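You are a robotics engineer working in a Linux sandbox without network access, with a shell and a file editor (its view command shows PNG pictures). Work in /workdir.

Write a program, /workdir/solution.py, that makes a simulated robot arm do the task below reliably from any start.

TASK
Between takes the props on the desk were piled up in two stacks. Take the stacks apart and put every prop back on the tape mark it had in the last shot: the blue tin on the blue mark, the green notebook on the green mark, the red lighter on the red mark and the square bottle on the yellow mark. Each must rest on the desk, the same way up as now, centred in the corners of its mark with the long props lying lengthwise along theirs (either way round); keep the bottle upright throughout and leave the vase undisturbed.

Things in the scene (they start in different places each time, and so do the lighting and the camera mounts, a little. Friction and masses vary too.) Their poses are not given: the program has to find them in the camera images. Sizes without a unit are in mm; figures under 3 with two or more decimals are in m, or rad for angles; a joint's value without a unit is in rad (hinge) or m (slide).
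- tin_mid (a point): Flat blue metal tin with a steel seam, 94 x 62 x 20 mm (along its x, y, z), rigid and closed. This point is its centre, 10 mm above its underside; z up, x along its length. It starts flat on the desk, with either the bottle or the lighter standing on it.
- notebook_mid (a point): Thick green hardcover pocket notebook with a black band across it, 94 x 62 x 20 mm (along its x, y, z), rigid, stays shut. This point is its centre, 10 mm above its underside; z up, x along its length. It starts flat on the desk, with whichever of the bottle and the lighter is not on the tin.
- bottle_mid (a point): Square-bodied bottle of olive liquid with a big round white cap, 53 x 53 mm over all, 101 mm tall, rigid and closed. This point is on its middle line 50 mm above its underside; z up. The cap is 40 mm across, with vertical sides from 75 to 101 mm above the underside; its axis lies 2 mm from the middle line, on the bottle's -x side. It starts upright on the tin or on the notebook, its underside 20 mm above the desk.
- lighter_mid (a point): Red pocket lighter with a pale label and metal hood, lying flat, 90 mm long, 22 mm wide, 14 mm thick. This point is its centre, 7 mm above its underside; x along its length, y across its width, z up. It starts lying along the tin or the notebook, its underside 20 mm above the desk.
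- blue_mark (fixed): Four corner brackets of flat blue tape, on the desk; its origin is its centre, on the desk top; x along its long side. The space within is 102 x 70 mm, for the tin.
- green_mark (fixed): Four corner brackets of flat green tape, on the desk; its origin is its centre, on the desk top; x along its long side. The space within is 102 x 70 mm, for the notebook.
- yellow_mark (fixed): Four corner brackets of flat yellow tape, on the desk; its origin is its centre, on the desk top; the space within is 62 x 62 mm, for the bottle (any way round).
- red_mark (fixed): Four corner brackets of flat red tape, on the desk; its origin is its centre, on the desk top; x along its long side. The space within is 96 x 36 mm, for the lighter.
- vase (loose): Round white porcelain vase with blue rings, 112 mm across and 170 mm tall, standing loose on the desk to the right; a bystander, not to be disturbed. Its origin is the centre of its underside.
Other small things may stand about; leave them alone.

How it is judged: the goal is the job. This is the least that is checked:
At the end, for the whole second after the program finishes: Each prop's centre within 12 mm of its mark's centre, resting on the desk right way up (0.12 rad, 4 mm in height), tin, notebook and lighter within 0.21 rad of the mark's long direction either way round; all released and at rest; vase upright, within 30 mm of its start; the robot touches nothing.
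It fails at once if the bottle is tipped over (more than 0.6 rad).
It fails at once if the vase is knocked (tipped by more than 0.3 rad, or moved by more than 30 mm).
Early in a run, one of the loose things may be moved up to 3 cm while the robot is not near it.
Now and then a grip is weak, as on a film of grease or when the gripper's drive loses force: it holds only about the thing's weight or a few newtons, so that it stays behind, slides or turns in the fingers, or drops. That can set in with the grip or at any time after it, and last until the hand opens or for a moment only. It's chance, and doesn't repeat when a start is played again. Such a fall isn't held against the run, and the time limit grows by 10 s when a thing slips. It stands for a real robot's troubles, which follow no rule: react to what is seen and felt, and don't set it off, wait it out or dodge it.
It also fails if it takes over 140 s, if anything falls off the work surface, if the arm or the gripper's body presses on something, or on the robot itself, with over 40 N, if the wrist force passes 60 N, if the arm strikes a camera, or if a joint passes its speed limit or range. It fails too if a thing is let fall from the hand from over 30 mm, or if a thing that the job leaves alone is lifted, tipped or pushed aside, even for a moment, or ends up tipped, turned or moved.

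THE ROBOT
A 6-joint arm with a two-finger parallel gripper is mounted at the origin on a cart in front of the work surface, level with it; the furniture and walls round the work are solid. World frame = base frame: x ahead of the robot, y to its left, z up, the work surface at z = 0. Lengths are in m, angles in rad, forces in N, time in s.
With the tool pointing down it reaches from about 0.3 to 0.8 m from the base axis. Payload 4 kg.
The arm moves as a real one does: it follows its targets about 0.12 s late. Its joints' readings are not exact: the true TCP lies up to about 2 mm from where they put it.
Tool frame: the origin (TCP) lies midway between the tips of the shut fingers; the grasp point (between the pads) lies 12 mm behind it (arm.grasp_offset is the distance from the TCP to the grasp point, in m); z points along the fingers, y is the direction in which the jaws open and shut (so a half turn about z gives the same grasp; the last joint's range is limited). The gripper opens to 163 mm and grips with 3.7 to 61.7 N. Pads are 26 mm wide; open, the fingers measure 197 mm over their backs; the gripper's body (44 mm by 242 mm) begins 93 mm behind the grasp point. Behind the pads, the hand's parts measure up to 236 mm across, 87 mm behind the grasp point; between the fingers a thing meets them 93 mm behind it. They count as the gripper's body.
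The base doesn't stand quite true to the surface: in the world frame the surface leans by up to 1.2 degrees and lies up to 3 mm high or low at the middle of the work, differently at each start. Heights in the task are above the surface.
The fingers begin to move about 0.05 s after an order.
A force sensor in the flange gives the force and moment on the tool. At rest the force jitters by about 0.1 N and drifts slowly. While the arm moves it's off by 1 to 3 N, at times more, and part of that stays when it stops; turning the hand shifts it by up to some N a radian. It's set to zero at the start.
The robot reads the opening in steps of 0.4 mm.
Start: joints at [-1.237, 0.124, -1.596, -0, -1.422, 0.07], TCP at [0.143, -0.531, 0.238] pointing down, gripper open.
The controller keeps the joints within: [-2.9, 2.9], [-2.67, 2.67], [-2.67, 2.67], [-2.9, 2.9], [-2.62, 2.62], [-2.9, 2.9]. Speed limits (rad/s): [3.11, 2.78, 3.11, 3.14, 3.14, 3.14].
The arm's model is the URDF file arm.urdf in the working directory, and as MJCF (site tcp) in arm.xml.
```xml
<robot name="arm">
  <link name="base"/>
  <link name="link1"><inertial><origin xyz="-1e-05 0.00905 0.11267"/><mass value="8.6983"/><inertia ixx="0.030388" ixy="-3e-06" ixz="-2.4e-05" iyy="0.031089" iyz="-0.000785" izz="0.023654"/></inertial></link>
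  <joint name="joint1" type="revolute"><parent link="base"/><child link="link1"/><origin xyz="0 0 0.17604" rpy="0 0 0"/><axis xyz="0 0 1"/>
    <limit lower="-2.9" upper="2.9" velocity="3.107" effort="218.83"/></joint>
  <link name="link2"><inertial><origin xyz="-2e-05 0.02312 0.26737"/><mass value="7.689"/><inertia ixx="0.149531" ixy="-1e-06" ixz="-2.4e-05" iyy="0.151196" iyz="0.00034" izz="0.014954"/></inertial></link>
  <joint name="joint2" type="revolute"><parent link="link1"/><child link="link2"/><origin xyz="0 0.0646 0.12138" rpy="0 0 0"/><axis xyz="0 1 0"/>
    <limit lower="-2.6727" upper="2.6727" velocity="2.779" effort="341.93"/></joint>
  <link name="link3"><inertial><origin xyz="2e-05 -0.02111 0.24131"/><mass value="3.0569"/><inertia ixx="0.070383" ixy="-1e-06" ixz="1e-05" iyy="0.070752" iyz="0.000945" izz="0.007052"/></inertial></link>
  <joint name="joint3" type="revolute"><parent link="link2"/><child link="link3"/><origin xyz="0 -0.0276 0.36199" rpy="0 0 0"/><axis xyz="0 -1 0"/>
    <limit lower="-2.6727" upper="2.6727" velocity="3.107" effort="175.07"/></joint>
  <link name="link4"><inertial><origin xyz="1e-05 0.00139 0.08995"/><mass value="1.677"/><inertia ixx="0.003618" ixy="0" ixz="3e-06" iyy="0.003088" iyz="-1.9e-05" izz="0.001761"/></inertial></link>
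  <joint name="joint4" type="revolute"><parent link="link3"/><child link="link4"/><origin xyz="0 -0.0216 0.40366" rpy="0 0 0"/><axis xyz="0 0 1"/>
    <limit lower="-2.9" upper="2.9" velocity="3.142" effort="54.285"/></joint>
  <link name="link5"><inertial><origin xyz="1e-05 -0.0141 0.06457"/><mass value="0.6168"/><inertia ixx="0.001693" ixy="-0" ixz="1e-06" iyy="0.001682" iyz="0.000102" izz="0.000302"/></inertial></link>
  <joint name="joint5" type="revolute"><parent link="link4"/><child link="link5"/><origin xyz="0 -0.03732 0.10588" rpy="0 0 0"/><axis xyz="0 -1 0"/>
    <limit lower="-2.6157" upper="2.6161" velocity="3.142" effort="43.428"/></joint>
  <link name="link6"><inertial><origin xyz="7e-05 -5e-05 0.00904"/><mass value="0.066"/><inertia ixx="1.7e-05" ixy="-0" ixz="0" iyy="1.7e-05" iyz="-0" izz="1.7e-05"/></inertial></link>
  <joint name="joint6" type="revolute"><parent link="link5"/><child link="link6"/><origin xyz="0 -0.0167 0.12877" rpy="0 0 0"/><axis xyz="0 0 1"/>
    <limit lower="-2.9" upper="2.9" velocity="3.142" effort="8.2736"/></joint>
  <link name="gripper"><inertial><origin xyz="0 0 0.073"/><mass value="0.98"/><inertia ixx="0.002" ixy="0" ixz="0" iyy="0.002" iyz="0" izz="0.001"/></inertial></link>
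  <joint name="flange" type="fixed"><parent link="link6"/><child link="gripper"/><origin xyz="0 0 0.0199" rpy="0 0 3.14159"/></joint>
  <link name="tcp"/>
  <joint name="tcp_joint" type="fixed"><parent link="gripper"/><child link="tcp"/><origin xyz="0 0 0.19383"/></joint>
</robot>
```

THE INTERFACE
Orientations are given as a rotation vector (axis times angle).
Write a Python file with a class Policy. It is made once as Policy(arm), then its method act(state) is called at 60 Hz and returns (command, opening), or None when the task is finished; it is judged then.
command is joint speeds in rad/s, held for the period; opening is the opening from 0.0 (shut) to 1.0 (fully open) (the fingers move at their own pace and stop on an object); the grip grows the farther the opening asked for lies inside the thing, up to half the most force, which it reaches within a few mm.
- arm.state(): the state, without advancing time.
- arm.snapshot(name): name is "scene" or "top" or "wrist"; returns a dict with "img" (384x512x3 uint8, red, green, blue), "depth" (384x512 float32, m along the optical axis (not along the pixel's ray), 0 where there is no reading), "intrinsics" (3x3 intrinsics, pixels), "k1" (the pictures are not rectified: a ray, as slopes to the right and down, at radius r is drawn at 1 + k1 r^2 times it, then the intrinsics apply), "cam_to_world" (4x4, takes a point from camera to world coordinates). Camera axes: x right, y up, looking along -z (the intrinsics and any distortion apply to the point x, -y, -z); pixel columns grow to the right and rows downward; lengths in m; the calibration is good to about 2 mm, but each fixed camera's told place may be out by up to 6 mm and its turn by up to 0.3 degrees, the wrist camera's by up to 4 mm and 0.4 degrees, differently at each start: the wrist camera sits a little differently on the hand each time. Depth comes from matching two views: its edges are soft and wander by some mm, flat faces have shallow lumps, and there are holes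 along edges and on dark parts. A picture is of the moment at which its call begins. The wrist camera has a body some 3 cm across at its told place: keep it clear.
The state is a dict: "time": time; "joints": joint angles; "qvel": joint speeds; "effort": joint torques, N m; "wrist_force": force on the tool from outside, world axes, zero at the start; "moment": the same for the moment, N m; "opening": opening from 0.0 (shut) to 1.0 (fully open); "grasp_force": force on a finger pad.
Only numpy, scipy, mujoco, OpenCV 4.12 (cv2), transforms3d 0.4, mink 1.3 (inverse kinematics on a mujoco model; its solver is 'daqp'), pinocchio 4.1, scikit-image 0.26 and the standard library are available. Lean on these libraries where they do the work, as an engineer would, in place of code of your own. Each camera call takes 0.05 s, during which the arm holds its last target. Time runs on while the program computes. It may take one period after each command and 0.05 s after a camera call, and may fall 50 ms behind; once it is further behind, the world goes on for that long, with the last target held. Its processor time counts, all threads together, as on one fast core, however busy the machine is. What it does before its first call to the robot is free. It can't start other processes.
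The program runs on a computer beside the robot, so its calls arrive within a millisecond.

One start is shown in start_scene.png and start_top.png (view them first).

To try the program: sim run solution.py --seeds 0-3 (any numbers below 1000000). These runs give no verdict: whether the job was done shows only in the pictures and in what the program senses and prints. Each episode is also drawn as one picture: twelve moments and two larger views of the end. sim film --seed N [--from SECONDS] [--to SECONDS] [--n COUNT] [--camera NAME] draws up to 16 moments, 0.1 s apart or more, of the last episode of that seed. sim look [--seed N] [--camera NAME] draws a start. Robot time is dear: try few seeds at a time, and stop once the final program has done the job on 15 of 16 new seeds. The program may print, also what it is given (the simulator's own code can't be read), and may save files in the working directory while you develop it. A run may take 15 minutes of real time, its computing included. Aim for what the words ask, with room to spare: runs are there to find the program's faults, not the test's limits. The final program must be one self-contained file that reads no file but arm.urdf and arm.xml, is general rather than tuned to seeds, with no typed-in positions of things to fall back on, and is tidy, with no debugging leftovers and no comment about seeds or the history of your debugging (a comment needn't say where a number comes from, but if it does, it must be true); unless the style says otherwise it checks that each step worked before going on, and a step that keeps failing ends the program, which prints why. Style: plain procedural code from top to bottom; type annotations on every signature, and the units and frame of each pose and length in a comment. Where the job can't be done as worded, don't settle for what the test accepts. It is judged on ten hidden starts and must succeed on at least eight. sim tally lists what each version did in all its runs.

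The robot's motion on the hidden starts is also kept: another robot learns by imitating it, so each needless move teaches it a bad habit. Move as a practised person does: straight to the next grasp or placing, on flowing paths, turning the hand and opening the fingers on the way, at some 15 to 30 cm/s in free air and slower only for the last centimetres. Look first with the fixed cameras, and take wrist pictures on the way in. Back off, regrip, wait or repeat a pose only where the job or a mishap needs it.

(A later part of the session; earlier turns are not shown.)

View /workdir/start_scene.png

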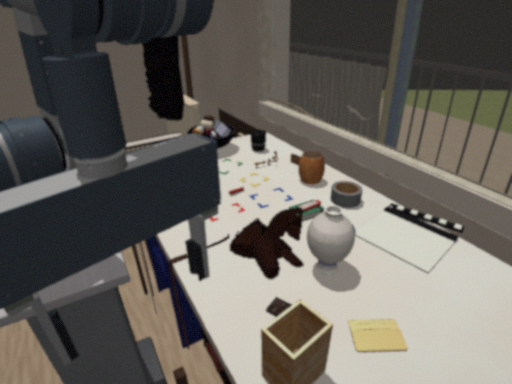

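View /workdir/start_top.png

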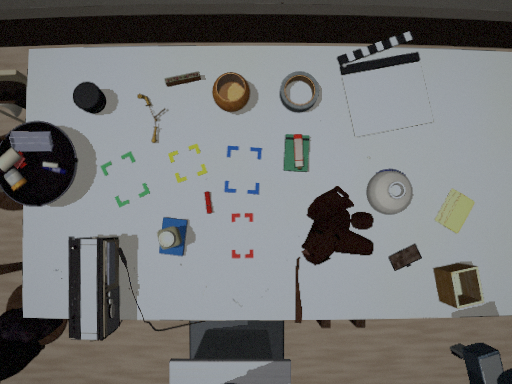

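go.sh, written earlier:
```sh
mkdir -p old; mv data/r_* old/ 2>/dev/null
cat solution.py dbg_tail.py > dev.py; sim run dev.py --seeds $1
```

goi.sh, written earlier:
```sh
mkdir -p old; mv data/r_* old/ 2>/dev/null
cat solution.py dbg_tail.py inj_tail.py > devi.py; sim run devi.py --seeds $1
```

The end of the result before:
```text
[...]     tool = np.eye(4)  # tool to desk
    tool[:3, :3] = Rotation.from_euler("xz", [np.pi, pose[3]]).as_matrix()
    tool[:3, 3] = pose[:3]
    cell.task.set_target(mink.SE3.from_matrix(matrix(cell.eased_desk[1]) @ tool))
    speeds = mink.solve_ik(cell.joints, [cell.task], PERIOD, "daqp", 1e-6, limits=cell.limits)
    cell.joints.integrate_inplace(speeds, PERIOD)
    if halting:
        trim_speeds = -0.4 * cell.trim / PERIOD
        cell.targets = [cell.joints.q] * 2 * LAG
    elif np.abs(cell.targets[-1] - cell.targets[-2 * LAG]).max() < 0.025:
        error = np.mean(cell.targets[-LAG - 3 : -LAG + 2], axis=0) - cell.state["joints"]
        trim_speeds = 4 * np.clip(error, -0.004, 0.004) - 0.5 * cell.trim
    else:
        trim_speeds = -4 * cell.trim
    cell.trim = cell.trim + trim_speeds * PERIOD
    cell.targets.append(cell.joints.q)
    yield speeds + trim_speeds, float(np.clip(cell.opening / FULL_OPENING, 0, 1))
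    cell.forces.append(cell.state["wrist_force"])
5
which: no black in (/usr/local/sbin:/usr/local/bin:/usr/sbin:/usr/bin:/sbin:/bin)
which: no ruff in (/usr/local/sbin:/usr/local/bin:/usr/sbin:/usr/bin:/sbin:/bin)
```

```bash
cd /workdir && cat -n solution.py | sed -n 1,640p
```

```bash
cd /workdir && cat ed.py go.sh goi.sh inj_tail.py dbg_tail.py; ls
```

```text
     1	"""Take two stacks of props apart and put each prop on its tape mark.
     2	
     3	The top camera gives the layout and a height map of everything else on the desk. Wrist
     4	pictures, taken on the way to each grasp and each placing, sharpen it.
     5	
     6	Lengths are in m, angles in rad, forces in N and times in s. Frames:
     7	  world  the robot's base frame.
     8	  desk   nearly the world frame, but with the desk top at z = 0 and z along its normal.
     9	  tool   origin at the TCP, z along the fingers, y along the jaws' travel.
    10	  hand   the tool frame turned half round its x axis, so that z points up.
    11	  prop   origin in the middle of a prop's underside, x along its length, z up.
    12	A pose is [x, y, z, yaw], in the desk frame unless its comment says otherwise.
    13	"""
    14	
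    15	import itertools
    16	from collections.abc import Callable, Generator
    17	from dataclasses import dataclass, field
    18	from typing import Any
    19	
    20	import cv2
    21	import mink
    22	import mujoco
    23	import numpy as np
    24	from scipy.ndimage import gaussian_filter1d, uniform_filter1d
    25	from scipy.spatial.transform import Rotation
    26	from scipy.stats import qmc
    27	
    28	Array = np.ndarray
    29	Command = tuple[Array, float]  # joint speeds in rad/s; opening from 0 to 1
    30	Evidence = Callable[[Array, Array], Array]  # colour, height -> +1 (shape), -1 (not), 0 (can't tell)
    31	Template = dict[float, Array]  # per pixel size: rows of x, y (m, the shape's frame) and weight
    32	type Steps[Result] = Generator[Command, None, Result]
    33	
    34	PERIOD = 1 / 60  # s
    35	LAG = 8  # periods by which the arm follows its targets
    36	JOINT_SPEED = 2.3  # rad/s, the most any joint is asked for
    37	WRIST_TURN = 2.6  # rad, the most the hand's yaw may differ from its bearing from the base
    38	FINGER_DELAY = 0.05  # s
    39	FULL_OPENING = 0.163  # m between the pads
    40	BODY_HALF_THICKNESS = 0.022  # m, tool x of the gripper body's face
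    41	CAMERA_PLACE = np.array([0.073, -0.022, 0.173])  # m, wrist camera in the hand frame
    42	PAD_LENGTH = 0.057  # m along tool z, as the wrist camera sees it on average
    43	
    44	CRUISE_SPEED = 0.28  # m/s
    45	CREEP_SPEED = 0.013  # m/s, at the very end of a move
    46	TAPER = 0.19  # s, time constant with which a move slows down to that
    47	ACCELERATION = 0.6  # m/s^2
    48	TURN_LEVER = 0.17  # m of travel that count as much as 1 rad of yaw
    49	PASSING_MARGIN = 0.02  # m kept from things on the way
    50	WORKING_MARGIN = 0.012  # m wanted round the hand at a grasp or a placing
    51	OPEN_GAP = 0.009  # m between each pad and the prop on the way in
    52	RELEASE_GAP = 0.005  # m between each pad and the prop on the way out
    53	SQUEEZE = 0.016  # m by which the opening asked for lies inside the prop
    54	FIRM_GRIP = 10.0  # N on a pad
    55	TOUCH_FORCE = 4.0  # N
    56	BUMP_FORCE = 15.0  # N
    57	
    58	CAP_RADIUS = 0.020  # m
    59	CAP_OFFSET = 0.002  # m from the bottle's middle line
    60	SHOULDER_HEIGHT = 0.065  # m above the bottle's underside, where its walls begin to turn in
    61	WALL_DISTANCE = 0.0262  # m from the bottle's middle line
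    62	CORNER_RADIUS = 0.009  # m, between its walls
    63	TAPE_WIDTH = 0.010  # m
    64	PLACE_TOLERANCE = 0.006  # m from the mark's centre
    65	YAW_TOLERANCE = 0.15  # rad from the mark's direction
    66	MAX_TRIES = 5  # per prop
    67	
    68	REACH_CENTRE = np.array([0.55, 0.0, 0.0, 0.0])  # pose in the middle of the arm's reach
    69	REACH_RADIUS = 0.36  # m searched round it
    70	MAP_CORNER = np.array([0.1, -0.7])  # m, desk xy of the height map's first cell
    71	MAP_CELL = 0.004  # m
    72	MAP_SHAPE = (215, 330)
    73	PROP_HALO = 0.007  # m round a prop that is left out of the height map
    74	FINE, COARSE = 0.001, 0.004  # m per pixel of the patches in which shapes are matched
    75	
    76	
    77	class JobError(Exception):
    78	    """A step failed for good; the message says why."""
    79	
    80	
    81	@dataclass
    82	class Prop:
    83	    name: str
    84	    size: tuple[float, float, float]  # m along prop x, y, z
    85	    tape: str  # colour of its mark
    86	    space: tuple[float, float]  # m within the mark's brackets, along mark x, y
    87	    bracket: float  # m, outer length of a bracket's arms
    88	    symmetry: float  # rad, the least turn after which it fits the mark again
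    89	    pose: Array = field(default_factory=lambda: np.zeros(4))  # pose of the prop frame
    90	    mark: Array = field(default_factory=lambda: np.zeros(4))  # pose of the mark's centre
    91	    mark_weight: float = 20.0  # how well the mark has been seen so far, in 1/m^2
    92	    handle: Array = field(default_factory=lambda: np.zeros(2))  # m, prop xy of the part gripped
    93	    tries: int = 0
    94	
    95	
    96	@dataclass
    97	class Grip:
    98	    offset: Array  # pose of the hand in the prop frame
    99	    width: float  # m across the part between the pads
   100	    cost: float  # m of extra travel that it is worth to avoid this grip
   101	
   102	
   103	@dataclass
   104	class View:
   105	    close_up: bool  # from the wrist camera, whose depth is far sharper than the top camera's
   106	    camera: Array  # 4x4, camera to desk
   107	    intrinsics: Array  # 3x3, pixels
   108	    k1: float
   109	    image: Array  # red, green, blue
   110	    white: Array  # the desk's red, green, blue
   111	    points: Array  # m, desk xyz of each pixel
   112	    height: Array  # m above the desk for each pixel; NaN for holes and the robot
   113	
   114	
   115	@dataclass
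   116	class Cell:
   117	    """The robot and what it believes about the desk."""
   118	
   119	    arm: Any
   120	    joints: mink.Configuration  # the joint targets
   121	    task: mink.FrameTask
   122	    limits: list[mink.Limit]
   123	    props: dict[str, Prop]
   124	    state: dict[str, Any] = field(default_factory=dict)
   125	    pose: Array = field(default_factory=lambda: np.zeros(4))  # the hand's target pose
   126	    velocity: Array = field(default_factory=lambda: np.zeros(4))  # of that pose, per s
   127	    opening: float = FULL_OPENING  # m asked for
   128	    targets: list[Array] = field(default_factory=list)  # rad, joint targets, one per period
   129	    trim: Array = field(default_factory=lambda: np.zeros(6))  # rad added to them against friction
   130	    forces: list[Array] = field(default_factory=list)  # N, world axes, one per period
   131	    # Desk frame in the world as [translation in m, rotation vector]: as the hand finds it,
   132	    # as the top camera sees it, and the two filter stages that ease the hand over to it.
   133	    desk: Array = field(default_factory=lambda: np.zeros(6))
   134	    top_desk: Array = field(default_factory=lambda: np.zeros(6))
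   135	    eased_desk: Array = field(default_factory=lambda: np.zeros((2, 6)))
   136	    mount_error: Array = field(default_factory=lambda: np.zeros(3))  # m, wrist camera, tool frame
   137	    picture_age: float = 0.0  # s by which a wrist picture is older than its told pose
   138	    age_weight: float = 0.01  # (m/s)^2, how well that is known
   139	    # The hand's velocity (m/s, desk xy) at the last wrist picture, if that showed any marks.
   140	    picture_velocity: Array | None = None
   141	    rays: dict[str, Array] = field(default_factory=dict)  # per camera and pixel, at unit depth
   142	    heights: Array = field(default_factory=lambda: np.zeros(MAP_SHAPE, np.float32))  # m, no props
   143	
   144	
   145	# ---------------------------------------------------------------- geometry
   146	
   147	
   148	def turned(xy: Array, yaw: float) -> Array:
   149	    """Points xy turned about the origin by yaw."""
   150	    c, s = np.cos(yaw), np.sin(yaw)
   151	    return xy @ np.array([[c, s], [-s, c]])
   152	
   153	
   154	def compose(frame: Array, local: Array) -> Array:
   155	    """The pose that is `local` when seen from the pose `frame`."""
   156	    return frame + np.r_[turned(local[:2], frame[3]), local[2:]]
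   157	
   158	
   159	def relative(frame: Array, pose: Array) -> Array:
   160	    """`pose` as seen from the pose `frame`."""
   161	    step = pose - frame
   162	    return np.r_[turned(step[:2], -frame[3]), step[2:]]
   163	
   164	
   165	def wrapped(angle: float, period: float) -> float:
   166	    """The angle nearest zero that differs from `angle` by whole periods."""
   167	    return (angle + period / 2) % period - period / 2
   168	
   169	
   170	def matrix(placement: Array) -> Array:
   171	    """4x4 transform for [translation in m, rotation vector]."""
   172	    transform = np.eye(4)
   173	    transform[:3, :3] = Rotation.from_rotvec(placement[3:]).as_matrix()
   174	    transform[:3, 3] = placement[:3]
   175	    return transform
   176	
   177	
   178	def transformed(points: Array, transform: Array) -> Array:
   179	    """An image of xyz points (m) taken through a 4x4 transform."""
   180	    return cv2.transform(points, transform[:3])
   181	
   182	
   183	def tool_in_world(cell: Cell, age: float = 0.0) -> Array:
   184	    """4x4, tool to world, from the joint readings; as it was `age` s ago."""
   185	    reading = mink.Configuration(cell.joints.model, cell.state["joints"] - age * cell.state["qvel"])
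   186	    return reading.get_transform_frame_to_world("tcp", "site").as_matrix()
   187	
   188	
   189	def hand_pose(cell: Cell, age: float = 0.0) -> Array:
   190	    """The hand's pose from the joint readings; as it was `age` s ago."""
   191	    tool = np.linalg.inv(matrix(cell.desk)) @ tool_in_world(cell, age)
   192	    yaw = np.arctan2(tool[1, 0], tool[0, 0])
   193	    return np.r_[tool[:3, 3], cell.pose[3] + wrapped(yaw - cell.pose[3], 2 * np.pi)]
   194	
   195	
   196	def jaw_width(cell: Cell) -> float:
   197	    """The opening that is read, in m."""
   198	    return cell.state["opening"] * FULL_OPENING
   199	
   200	
   201	def fit_plane(points: Array, tolerances: tuple[float, ...]) -> Array:
   202	    """[a, b, c] of z = a x + b y + c through most of the points (m), trimmed in stages."""
   203	    rows = np.c_[points[:, :2], np.ones(len(points))]
   204	    plane = np.array([0.0, 0.0, np.median(points[:, 2])])
   205	    for tolerance in tolerances:
   206	        close = np.abs(rows @ plane - points[:, 2]) < tolerance
   207	        plane = np.linalg.lstsq(rows[close], points[close, 2], rcond=None)[0]
   208	    return plane
   209	
   210	
   211	def plane_frame(plane: Array, pivot: Array) -> Array:
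   212	    """[translation in m, rotation vector] of a frame whose z = 0 is the gently leaning plane
   213	    and in which the point `pivot` (m) keeps its x and y."""
   214	    lean = np.array([plane[1], -plane[0], 0.0])
   215	    above = pivot[2] - plane @ [pivot[0], pivot[1], 1.0]
   216	    return np.r_[pivot - Rotation.from_rotvec(lean).apply([pivot[0], pivot[1], above]), lean]
   217	
   218	
   219	# ---------------------------------------------------------------- pictures
   220	
   221	
   222	def snapshot(cell: Cell, name: str) -> tuple[dict[str, Any], Array]:
   223	    """A picture and its pixels' points (m, camera frame; NaN where there is no depth)."""
   224	    picture = cell.arm.snapshot(name)
   225	    cell.targets += cell.targets[-1:] * 3  # the arm holds its target for three periods
   226	    if name not in cell.rays:
   227	        rows, columns = np.indices(picture["depth"].shape)
   228	        k = picture["intrinsics"]
   229	        drawn = np.dstack([(columns - k[0, 2]) / k[0, 0], (rows - k[1, 2]) / k[1, 1]])
   230	        x, y = drawn[..., 0].astype(np.float32), drawn[..., 1].astype(np.float32)
   231	        scale = np.ones_like(x)
   232	        for _ in range(5):
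   233	            scale = 1 + np.float32(picture["k1"]) * (x * x + y * y) / scale**2
   234	        cell.rays[name] = np.dstack([x / scale, -y / scale, -np.ones_like(x)])
   235	    depth = cv2.medianBlur(picture["depth"], 5 if name == "top" else 3)
   236	    depth[depth <= 0] = np.nan
   237	    return picture, cell.rays[name] * depth[..., None]
   238	
   239	
   240	def calibrate_wrist_camera(cell: Cell) -> None:
   241	    """Find how far the wrist camera is off its told place from where it sees the hand."""
   242	    picture, points = snapshot(cell, "wrist")
   243	    points = transformed(points, np.linalg.inv(tool_in_world(cell)) @ picture["cam_to_world"])
   244	    x, y, z = points[points[..., 2] < 0].T  # m, tool frame
   245	    half = jaw_width(cell) / 2
   246	    body = (z < -0.110) & (z > -0.135) & (np.abs(y) < 0.04)
   247	    shanks = (np.abs(z + 0.071) < 0.007) & (np.abs(x) < 0.007) & (np.abs(y) > half)
   248	    if min(body.sum(), (shanks & (y < 0)).sum(), (shanks & (y > 0)).sum()) < 20:
   249	        raise JobError("the wrist camera does not see the fingers")
   250	    dx = np.median(x[body]) - BODY_HALF_THICKNESS
   251	    dy = (np.median(y[shanks & (y < 0)]) + np.median(y[shanks & (y > 0)])) / 2
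   252	    pad_ends = np.abs(np.abs(y - dy) - half - 0.0045) < 0.0025
   253	    pad_ends &= (np.abs(np.abs(x - dx) - 0.008) < 0.003) & (np.abs(z + PAD_LENGTH) < 0.007)
   254	    dz = np.median(z[pad_ends]) + PAD_LENGTH if pad_ends.any() else 0.0
   255	    cell.mount_error = np.array([dx, dy, dz])
   256	
   257	
   258	def make_view(
   259	    cell: Cell, picture: dict[str, Any], points: Array, camera: Array, tool: Array, close_up: bool
   260	) -> View:
   261	    """Bring a picture into the desk frame; `camera` and `tool` are 4x4, to the desk frame."""
   262	    x, y, z = cv2.split(transformed(points, np.linalg.inv(tool) @ camera))  # m, tool frame
   263	    points = transformed(points, camera)
   264	    height = points[..., 2].copy()
   265	    fingers = (z < 0.002) & (np.abs(np.abs(y) - jaw_width(cell) / 2 - 0.009) < 0.012)
   266	    body = (z < -0.09) & (np.abs(y) < 0.13)
   267	    robot = (height > 0.22) | ((fingers | body) & (np.abs(x) < 0.03))
   268	    height[cv2.dilate(robot.astype(np.uint8), np.ones((7, 7), np.uint8)) > 0] = np.nan
   269	    white = np.median(picture["img"][::4, ::4][np.abs(height[::4, ::4]) < 0.003], axis=0)
   270	    lens = picture["intrinsics"], picture["k1"]
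   271	    return View(close_up, camera, *lens, picture["img"], white, points, height)
   272	
   273	
   274	def desk_plane(points: Array, transform: Array) -> Array:
   275	    """Fit the desk top to a picture's points (m) once they are taken through `transform`."""
   276	    sample = transformed(points[::6, ::6], transform).reshape(-1, 3)
   277	    sample = sample[(np.abs(sample[:, 2]) < 0.025) & (sample[:, 0] > 0.3)]
   278	    if len(sample) < 200:
   279	        raise JobError("a camera does not see the desk")
   280	    return fit_plane(sample, (0.02, 0.008, 0.005, 0.004))
   281	
   282	
   283	def top_view(cell: Cell) -> View:
   284	    """Take a top picture. The first one sets up the desk frame."""
< truncated lines 285-392 >
...urn (np.rint(turned(xy, yaw) / step).astype(int) + half) @ [1, len(votes)]
   393	
   394	    yaw_step = 0.03 if step == FINE else 0.1  # rad
   395	    turns = yaw_step * np.arange(-round(turn / yaw_step), round(turn / yaw_step) + 1)
   396	    shifts = np.mgrid[-slack : slack + 1, -slack : slack + 1].reshape(2, -1).T
   397	    offsets = shifts @ [1, len(votes)]
   398	    scores = np.array([votes.take(offsets[:, None] + cells(points[:, :2], guess[3] + t)) @ points[:, 2] for t in turns])
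   399	    weights = np.exp((scores - scores.max()) / (0.03 if step == FINE else 0.001))
   400	    weights /= weights.sum()
   401	    pose = guess + np.r_[weights.sum(axis=0) @ shifts * step, 0, weights.sum(axis=1) @ turns]
   402	    spread = template[COARSE]
   403	    agreement = votes.take(offsets[weights.sum(axis=0).argmax()] + cells(spread[:, :2], pose[3])) * spread[:, 2]
   404	    if agreement.sum() <= (0.6 if view.close_up else 0.4) * np.abs(agreement).sum():
   405	        return pose, 0.0
   406	    return pose, agreement[spread[:, 2] > 0].sum()
   407	
   408	
   409	def match_shape(
   410	    view: View, shape: str, evidence: Evidence, z: float, guess: Array, radius: float, turn: float
   411	) -> tuple[Array, float]:
   412	    """Fit a shape at height z (m), within `radius` m and `turn` rad of the pose `guess`.
   413	    Returns its pose, at the height of `guess`, and the share of it that was seen."""
   414	    template, start = TEMPLATES[shape], np.r_[guess[:2], z, guess[3]]
   415	
   416	    def refined(pose: Array) -> tuple[Array, float]:
   417	        return best_fit(view, template, evidence, pose, 0.005, min(turn, 0.09), FINE)
   418	
   419	    def searched(pose: Array) -> tuple[Array, float]:
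   420	        rough, seen = best_fit(view, template, evidence, pose, min(radius, 0.045), turn, COARSE)
   421	        return refined(rough) if seen > 0 or rough is not pose else (pose, 0.0)
   422	
   423	    if radius > 0.06:
   424	        # Try the places where the evidence is thickest.
   425	        half = round(radius / COARSE)
   426	        window = 2 * int(np.abs(template[FINE][:, :2]).max() / COARSE) + 1
   427	        votes = evidence(*patch_at(view, start, half, COARSE))
   428	        density = cv2.blur((votes > 0).astype(np.float32), (window, window), borderType=cv2.BORDER_CONSTANT)
   429	        pose, seen = start, 0.0
   430	        for _ in range(5):
   431	            peak = cv2.minMaxLoc(density)[3]
   432	            cv2.circle(density, peak, round(0.05 / COARSE), 0.0, -1)
   433	            find = searched(start + np.r_[(np.array(peak) - half) * COARSE, 0, 0])
   434	            pose, seen = max((pose, seen), find, key=lambda each: each[1])
   435	            if seen > 0.7:
   436	                break
   437	    else:
   438	        pose, seen = refined(start) if turn < 0.6 else (start, 0.0)
   439	        if seen == 0 or np.abs(pose - start)[:2].max() > 0.004 or abs(pose[3] - start[3]) > 0.07:
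   440	            pose, seen = searched(start)
   441	    return np.r_[pose[:2], guess[2], pose[3]], seen
   442	
   443	
   444	def find_mark(view: View, prop: Prop, guess: Array, radius: float, turn: float) -> tuple[Array, float]:
   445	    """Pose of the prop's mark and the share of it seen; `radius` in m and `turn` in rad."""
   446	
   447	    def evidence(colour: Array, height: Array) -> Array:
   448	        flat = height < 0.008
   449	        strength = np.where(flat, tint(colour, prop.tape), 0)
   450	        # Glare washes the tape out, so its edge is put at half of the strongest tint about.
   451	        edge = np.clip(cv2.medianBlur(strength, 3).max() / 2, 0.06, 0.25)
   452	        return np.clip(2.5 * (strength / edge - 1), -1, 1) * flat
   453	
   454	    return match_shape(view, prop.tape, evidence, 0.0, guess, radius, turn)
   455	
   456	
   457	def find_flat_prop(view: View, prop: Prop, guess: Array, radius: float, turn: float) -> tuple[Array, float]:
   458	    """Pose of tin, notebook or lighter at the height of `guess`, and the share of it seen."""
   459	    thickness = prop.size[2]
   460	    middle = guess[2] + thickness / 2  # m
   461	    blur = 0.0 if view.close_up else 0.015  # m by which a height near an edge may be out
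   462	
   463	    def evidence(colour: Array, height: Array) -> Array:
   464	        if prop.name == "lighter":
   465	            own = np.maximum(tint(colour, "blue"), tint(colour, "green")) < 0.05
   466	        else:
   467	            own = tint(colour, prop.tape) > 0.05
   468	        low = height < np.where(own, max(middle - blur, 0.006), middle + blur / 2)
   469	        return (own & ~low & (height < middle + 0.025 + blur)) - low.astype(np.float32)
   470	
   471	    pose, seen = match_shape(view, prop.name, evidence, middle + thickness / 4, guess, radius, turn)
   472	    if seen > 0 and view.close_up:
   473	        colour, height = patch_at(view, pose + [0, 0, thickness, 0], 10, COARSE)
   474	        face = evidence(colour, height) > 0
   475	        if face.any():
   476	            pose[2] = max(np.median(height[face]) - thickness, 0.0)
   477	    return pose, seen
   478	
   479	
   480	def fit_bottle_body(view: View, cap: Array) -> Array | None:
   481	    """Pose of the square body round the cap's axis, which stands at the pose `cap`, from the
   482	    walls that a close-up shows; None if it shows too little of them."""
   483	    points = view.points[::2, ::2][np.abs(view.height[::2, ::2] - cap[2] - 0.046) < 0.03] - cap[:3]
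   484	    points = points[np.hypot(points[:, 0], points[:, 1]) < 0.042]  # m, from the axis's foot
   485	    on_wall = points[:, 2] < SHOULDER_HEIGHT
   486	    if on_wall.sum() < 25:
   487	        return None
   488	    yaws = cap[3] + np.linspace(-np.pi / 4, np.pi / 4, 45, endpoint=False)
   489	    centres = np.mgrid[-1:2, -1:2].reshape(2, -1).T * 0.75 * CAP_OFFSET  # m, along desk x, y
   490	    spots = ((points[:, :2] - centres[:, None]) @ [1, 1j]).astype(np.complex64)
   491	    spots = spots * np.exp(-1j * yaws[:, None, None]).astype(np.complex64)
   492	    x, y = (np.abs(part) - (WALL_DISTANCE - CORNER_RADIUS) for part in (spots.real, spots.imag))
   493	    outside = np.hypot(x.clip(0), y.clip(0)) + np.maximum(x, y).clip(max=0) - CORNER_RADIUS  # m
   494	    scores = np.exp(-((outside[..., on_wall] / 0.0017) ** 2)).sum(axis=2)
   495	    scores -= (outside[..., ~on_wall] / 0.001).clip(0, 1).sum(axis=2)
   496	    weights = np.exp((scores - scores.max()) / (0.04 * on_wall.sum()))
   497	    weights /= weights.sum()
   498	    turn = np.angle(weights.sum(axis=1) @ np.exp(4j * (yaws - cap[3]))) / 4
   499	    return cap + np.r_[weights.sum(axis=0) @ centres, 0, turn]
   500	
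   501	
   502	def find_cap(view: View, prop: Prop, guess: Array, radius: float) -> tuple[Array, float]:
   503	    """Pose of the foot of the cap's axis, for an upright bottle at the height of `guess` and
   504	    within `radius` m of it, and the share of the cap seen."""
   505	    top = guess[2] + prop.size[2]  # m
   506	    band = 0.012 if view.close_up else 0.018  # m
   507	
   508	    def evidence(colour: Array, height: Array) -> Array:
   509	        return (np.abs(height - top) < band) - (height < top - band).astype(np.float32)
   510	
   511	    return match_shape(view, "bottle", evidence, top - 0.006, guess, radius, 0.0)
   512	
   513	
   514	def find_bottle(view: View, prop: Prop, guess: Array, radius: float) -> tuple[Array, float]:
   515	    """Pose of the upright bottle within `radius` m of `guess`, and the share of its cap seen.
   516	    Notes in the prop on which side the cap sits."""
   517	    cap, seen = find_cap(view, prop, guess, radius)
   518	    body = fit_bottle_body(view, cap) if view.close_up and seen > 0.4 else None
   519	    if body is None:
   520	        return compose(cap, np.r_[-prop.handle, 0, 0]), seen
   521	    prop.handle = relative(body, cap)[:2]
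   522	    return body, seen
   523	
   524	
   525	def find_prop(view: View, prop: Prop, guess: Array, radius: float, turn: float) -> tuple[Array, float]:
   526	    """Pose of a prop within `radius` m and `turn` rad of `guess`, and the share of it seen."""
   527	    if prop.name == "bottle":
   528	        return find_bottle(view, prop, guess, radius)
   529	    return find_flat_prop(view, prop, guess, radius, turn)
   530	
   531	
   532	def box_corners(prop: Prop, margin: float) -> Array:
   533	    """The 2x4 corners (m, desk frame) of the prop's box, grown by `margin` m."""
   534	    signs = np.array([[1, 1], [1, -1], [-1, -1], [-1, 1]])
   535	    xy = prop.pose[:2] + turned(signs * (np.array(prop.size[:2]) / 2 + margin), prop.pose[3])
   536	    return np.array([np.c_[xy, np.full(4, prop.pose[2] + z)] for z in (0.0, prop.size[2] + margin)])
   537	
   538	
   539	def update_map(cell: Cell, view: View) -> None:
   540	    """Enter all that the view shows, other than props and robot, in the height map."""
   541	    hidden = np.isnan(view.height).astype(np.uint8)
   542	    if view.close_up:
   543	        # Along the edges of things the depth is a blend of near and far.
   544	        steps = cv2.morphologyEx(np.nan_to_num(view.height), cv2.MORPH_GRADIENT, np.ones((3, 3)))
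   545	        hidden = cv2.dilate(hidden, np.ones((3, 3))) | (steps > 0.008)
   546	    for prop in cell.props.values():
   547	        outline = project(view, box_corners(prop, PROP_HALO)).reshape(-1, 2).astype(np.int32)
   548	        cv2.fillConvexPoly(hidden, cv2.convexHull(outline), 1)
   549	    every = np.s_[::2, ::2] if view.close_up else np.s_[:, :]
   550	    shown = hidden[every] == 0
   551	    x, y, z = view.points[every][shown].T
   552	    if not view.close_up:
   553	        # Low bumps with the desk's own colour are lumps in the depth.
   554	        z = np.where((z < 0.009) & (view.image[..., 2][shown] > 0.75 * view.white[2]), 0, z)
   555	    i, j = ((x - MAP_CORNER[0]) // MAP_CELL).astype(int), ((y - MAP_CORNER[1]) // MAP_CELL).astype(int)
   556	    within = (i >= 0) & (i < MAP_SHAPE[0]) & (j >= 0) & (j < MAP_SHAPE[1])
   557	    fresh = np.full(MAP_SHAPE, -1, np.float32)
   558	    np.maximum.at(fresh.ravel(), (i * MAP_SHAPE[1] + j)[within], z[within])
   559	    # Tall things may overhang the desk that is seen beside them, so they are never lowered.
   560	    keep = (fresh == -1) | (cell.heights > np.maximum(fresh, 0.04))
   561	    cell.heights = np.where(keep, cell.heights, fresh)
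   562	    for prop in cell.props.values():
   563	        footprint = (box_corners(prop, PROP_HALO)[0, :, :2] - MAP_CORNER) // MAP_CELL
   564	        cv2.fillConvexPoly(cell.heights, footprint[:, ::-1].astype(np.int32), 0.0)
   565	
   566	
   567	def survey(cell: Cell) -> None:
   568	    """Find the marks, the two stacks and the obstacles in a top picture."""
   569	    view = top_view(cell)
   570	    for prop in cell.props.values():
   571	        prop.mark, seen = find_mark(view, prop, REACH_CENTRE, REACH_RADIUS, prop.symmetry / 2)
   572	        if seen < 0.3:
   573	            raise JobError(f"the {prop.tape} mark is not to be seen")
   574	    bases = [cell.props["tin"], cell.props["notebook"]]
   575	    for base in bases:
   576	        base.pose, seen = find_prop(view, base, REACH_CENTRE, REACH_RADIUS, np.pi / 2)
   577	        if seen < 0.12:
   578	            raise JobError(f"the {base.name} is not to be seen")
   579	    for prop in (cell.props["bottle"], cell.props["lighter"]):
   580	        finds = [find_prop(view, prop, b.pose + [0, 0, b.size[2], 0], 0.04, np.pi / 2) for b in bases]
   581	        which = int(np.argmax([seen for _, seen in finds]))
   582	        prop.pose, seen = finds[which]
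   583	        bases.pop(which)
   584	        if seen < 0.4:
   585	            raise JobError(f"the {prop.name} is not to be seen on a stack")
   586	    update_map(cell, view)
   587	
   588	
   589	def learn_picture_age(cell: Cell, shift: Array | None) -> None:
   590	    """If the marks seem to shift (m, desk xy; None if unseen) from a picture taken on the move to
   591	    the next one at rest, the first showed an earlier moment than was thought."""
   592	    velocity = (hand_pose(cell) - hand_pose(cell, PERIOD))[:2] / PERIOD  # m/s, desk xy
   593	    if shift is not None and cell.picture_velocity is not None and np.linalg.norm(velocity) < 0.04:
   594	        change = velocity - cell.picture_velocity
   595	        cell.age_weight += change @ change
   596	        cell.picture_age = max(cell.picture_age + shift @ change / cell.age_weight, 0.0)
   597	    cell.picture_velocity = None if shift is None else velocity
   598	
   599	
   600	def align_with_marks(cell: Cell, view: View) -> None:
   601	    """Slide the desk frame, and the view with it, so that the marks lie where the wrist camera
   602	    sees them, then correct each mark by what is left. Marks near the hand count most."""
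   603	    sightings = []
   604	    for prop in cell.props.values():
   605	        distance = np.linalg.norm(prop.mark[:2] - cell.pose[:2])
   606	        if distance < 0.25:
   607	            pose, seen = find_mark(view, prop, prop.mark, 0.016, 0.06)
   608	            if seen > 0.3:
   609	                sightings.append((prop, pose - prop.mark, seen**2 / (distance**2 + 0.05**2)))
   610	    if not sightings:
   611	        learn_picture_age(cell, None)
   612	        return
   613	    _, errors, weights = zip(*sightings)
   614	    shift = np.average(errors, axis=0, weights=weights) * [1, 1, 0, 0]
   615	    learn_picture_age(cell, shift[:2])
   616	    cell.desk[:3] += matrix(cell.desk)[:3, :3] @ shift[:3]
   617	    view.camera[:3, 3] -= shift[:3]
   618	    view.points = transformed(view.points, matrix(np.r_[-shift[:3], 0, 0, 0]))
   619	    for prop, error, weight in sightings:
   620	        prop.mark_weight += weight
   621	        prop.mark = prop.mark + (error - shift) * weight / prop.mark_weight
   622	
   623	
   624	def note_if_moved(view: View, prop: Prop) -> None:
   625	    """Update the prop's pose if the view shows clearly that it has been moved."""
   626	    pose, seen = find_prop(view, prop, prop.pose, 0.045, 0.5)
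   627	    noise = 0.009 if view.close_up else 0.012  # m
   628	    turn = 0.0 if prop.name == "bottle" else abs(wrapped(pose[3] - prop.pose[3], prop.symmetry))
   629	    if seen > (0.65 if is_home(prop) else 0.33) and (np.linalg.norm(pose[:2] - prop.pose[:2]) > noise or turn > 0.19):
   630	        print(f"The {prop.name} has been moved.")
   631	        prop.pose = pose
   632	
   633	
   634	def look_round(cell: Cell, view: View, skip: Prop) -> None:
   635	    """Update the other props near the hand and the height map from a wrist view."""
   636	    for prop in cell.props.values():
   637	        if prop is not skip and np.linalg.norm(prop.pose[:2] - cell.pose[:2]) < 0.2:
   638	            note_if_moved(view, prop)
   639	    update_map(cell, view)
   640
```

```text
import sys
def rep(a,b,cnt=1):
    s=open('solution.py').read()
    assert s.count(a)>=1,('missing',a)
    assert cnt==0 or s.count(a)==cnt,('many',a,s.count(a))
    open('solution.py','w').write(s.replace(a,b))
def between(a,b,new):
    s=open('solution.py').read();i=s.index(a);j=s.index(b,i)
    open('solution.py','w').write(s[:i]+new+s[j:])
mkdir -p old; mv data/r_* old/ 2>/dev/null
cat solution.py dbg_tail.py > dev.py; sim run dev.py --seeds $1
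mkdir -p old; mv data/r_* old/ 2>/dev/null
cat solution.py dbg_tail.py inj_tail.py > devi.py; sim run devi.py --seeds $1

import random as _r
_R=_r.Random()
_sv=survey
def survey(cell):
    _sv(cell)
    top=cell.props[_R.choice(['bottle','lighter'])];base=min((cell.props[n] for n in('tin','notebook')),key=lambda b:np.linalg.norm(b.pose[:2]-top.pose[:2]))
    a=_R.uniform(0,6.28);d=np.r_[.03*np.cos(a),.03*np.sin(a),0,_R.uniform(-.2,.2)]
    top.pose=top.pose+d;base.pose=base.pose+d;print('INJ shift',top.name,base.name,_f(d))
_DROP=[None];_N=[0]
_cy=carry
def carry(cell,prop,grip):
    if prop.name not in _N and _R.random()<.6:
        _N.append(prop.name);_DROP[0]=(cell.state['time']+_R.uniform(.45,1.2),jaw_width(cell)+.004);print('INJ drop',prop.name,round(_DROP[0][0],2))
    r=yield from _cy(cell,prop,grip);_DROP[0]=None;return r
_P2=Policy
class Policy(_P2):
    def act(s,st):
        r=_P2.act(s,st)
        if r is not None and _DROP[0] and 0<st['time']-_DROP[0][0]<.11: r=(r[0],_DROP[0][1]/FULL_OPENING)
        return r

# ---- dev only
import pickle as _pk, time as _tm
_f=lambda p:np.round(np.array(p)*[1000,1000,1000,57.3],1).tolist()
_LOG=[];_PICS=[];_C=[None];_EV=[]
def _t(): return round(_C[0].state['time'],2)
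_pr=print
def print(*a): _pr(f'[{_t()}]',*a); _EV.append((_t(),' '.join(map(str,a))))
def _note(*a): _EV.append((_t(),' '.join(map(str,a))))
_snap=snapshot
def snapshot(cell,name):
    r=_snap(cell,name);_PICS.append((name,r[0],cell.state,cell.desk.copy(),cell.top_desk.copy(),cell.mount_error.copy(),cell.pose.copy(),{n:(p.pose.copy(),p.mark.copy()) for n,p in cell.props.items()}));return r
_fp=find_prop
def find_prop(view,prop,guess,r,t):
    p,s=_fp(view,prop,guess,r,t)
    if s>.3:_note('   find',prop.name,_f(p),'d',_f(p-guess),'seen %.2f'%s,'tomark',_f(np.r_[(p-prop.mark)[:3],wrapped(p[3]-prop.mark[3],prop.symmetry)]) if np.linalg.norm((p-prop.mark)[:2])<.03 else '')
    return p,s
_ll=look_at_load
def look_at_load(cell,prop,grip):
    o=grip.offset.copy();d=_ll(cell,prop,grip);_note('load',prop.name,_f(o),_f(grip.offset-o),'droop %.1f age %.1f'%(d*1000,cell.picture_age*1000),'desk',np.round((cell.desk-cell.top_desk)[:3]*1000,1));return d
_gr=grasp
def grasp(cell,prop,grip):
    r=yield from _gr(cell,prop,grip);_note('grasp',prop.name,r,'w %.1f F %.1f'%(jaw_width(cell)*1000,cell.state['grasp_force']),_f(grip.offset),'rel',_f(relative(prop.pose,hand_pose(cell))));return r
_rl=release
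def release(cell,*a):
    g=a[-1];_note('release hand-z minus grip-z %.1f'%((hand_pose(cell)[2]-g.offset[2])*1000),'target %.1f'%((cell.pose[2]-g.offset[2])*1000),'dF',force_change(cell).round(1),'F %.1f'%cell.state['grasp_force'],'track',_f(hand_pose(cell)-cell.pose));r=yield from _rl(cell,*a);return r
_P=Policy
class Policy(_P):
    def act(s,st):
        _C[0]=s.cell;t=_tm.process_time();c=s.cell
        try: r=_P.act(s,st)
        except Exception:
            import traceback;_pr(traceback.format_exc());r=None
        _LOG.append((st,c.pose.copy(),c.opening,_tm.process_time()-t))
        if r is None:
            n=f'data/r_{_tm.time():.3f}.pkl';_pk.dump((_PICS,_LOG,_EV,c.heights),open(n,'wb'));_pr(n)
            _pr('final',*[f'{p.name} {_f(np.r_[(p.pose-p.mark)[:3],wrapped(p.pose[3]-p.mark[3],p.symmetry)])}' for p in c.props.values()])
        return r
arm.urdf
arm.xml
b.py
b2.py
chk.py
data
dbg_tail.py
dev.py
devi.py
e.py
ed.py
ev.py
ex.py
ex2.py
ex3.py
ex4.py
ex5.py
ex6.py
fin.py
go.sh
goi.sh
inj_tail.py
lat.py
m.png
m2.png
off.py
off2.py
old
paths.py
pics
probe.py
prof.py
rv.py
sheet.py
sid.py
solution.py
start_scene.png
start_top.png
sv.py
tr.py
```

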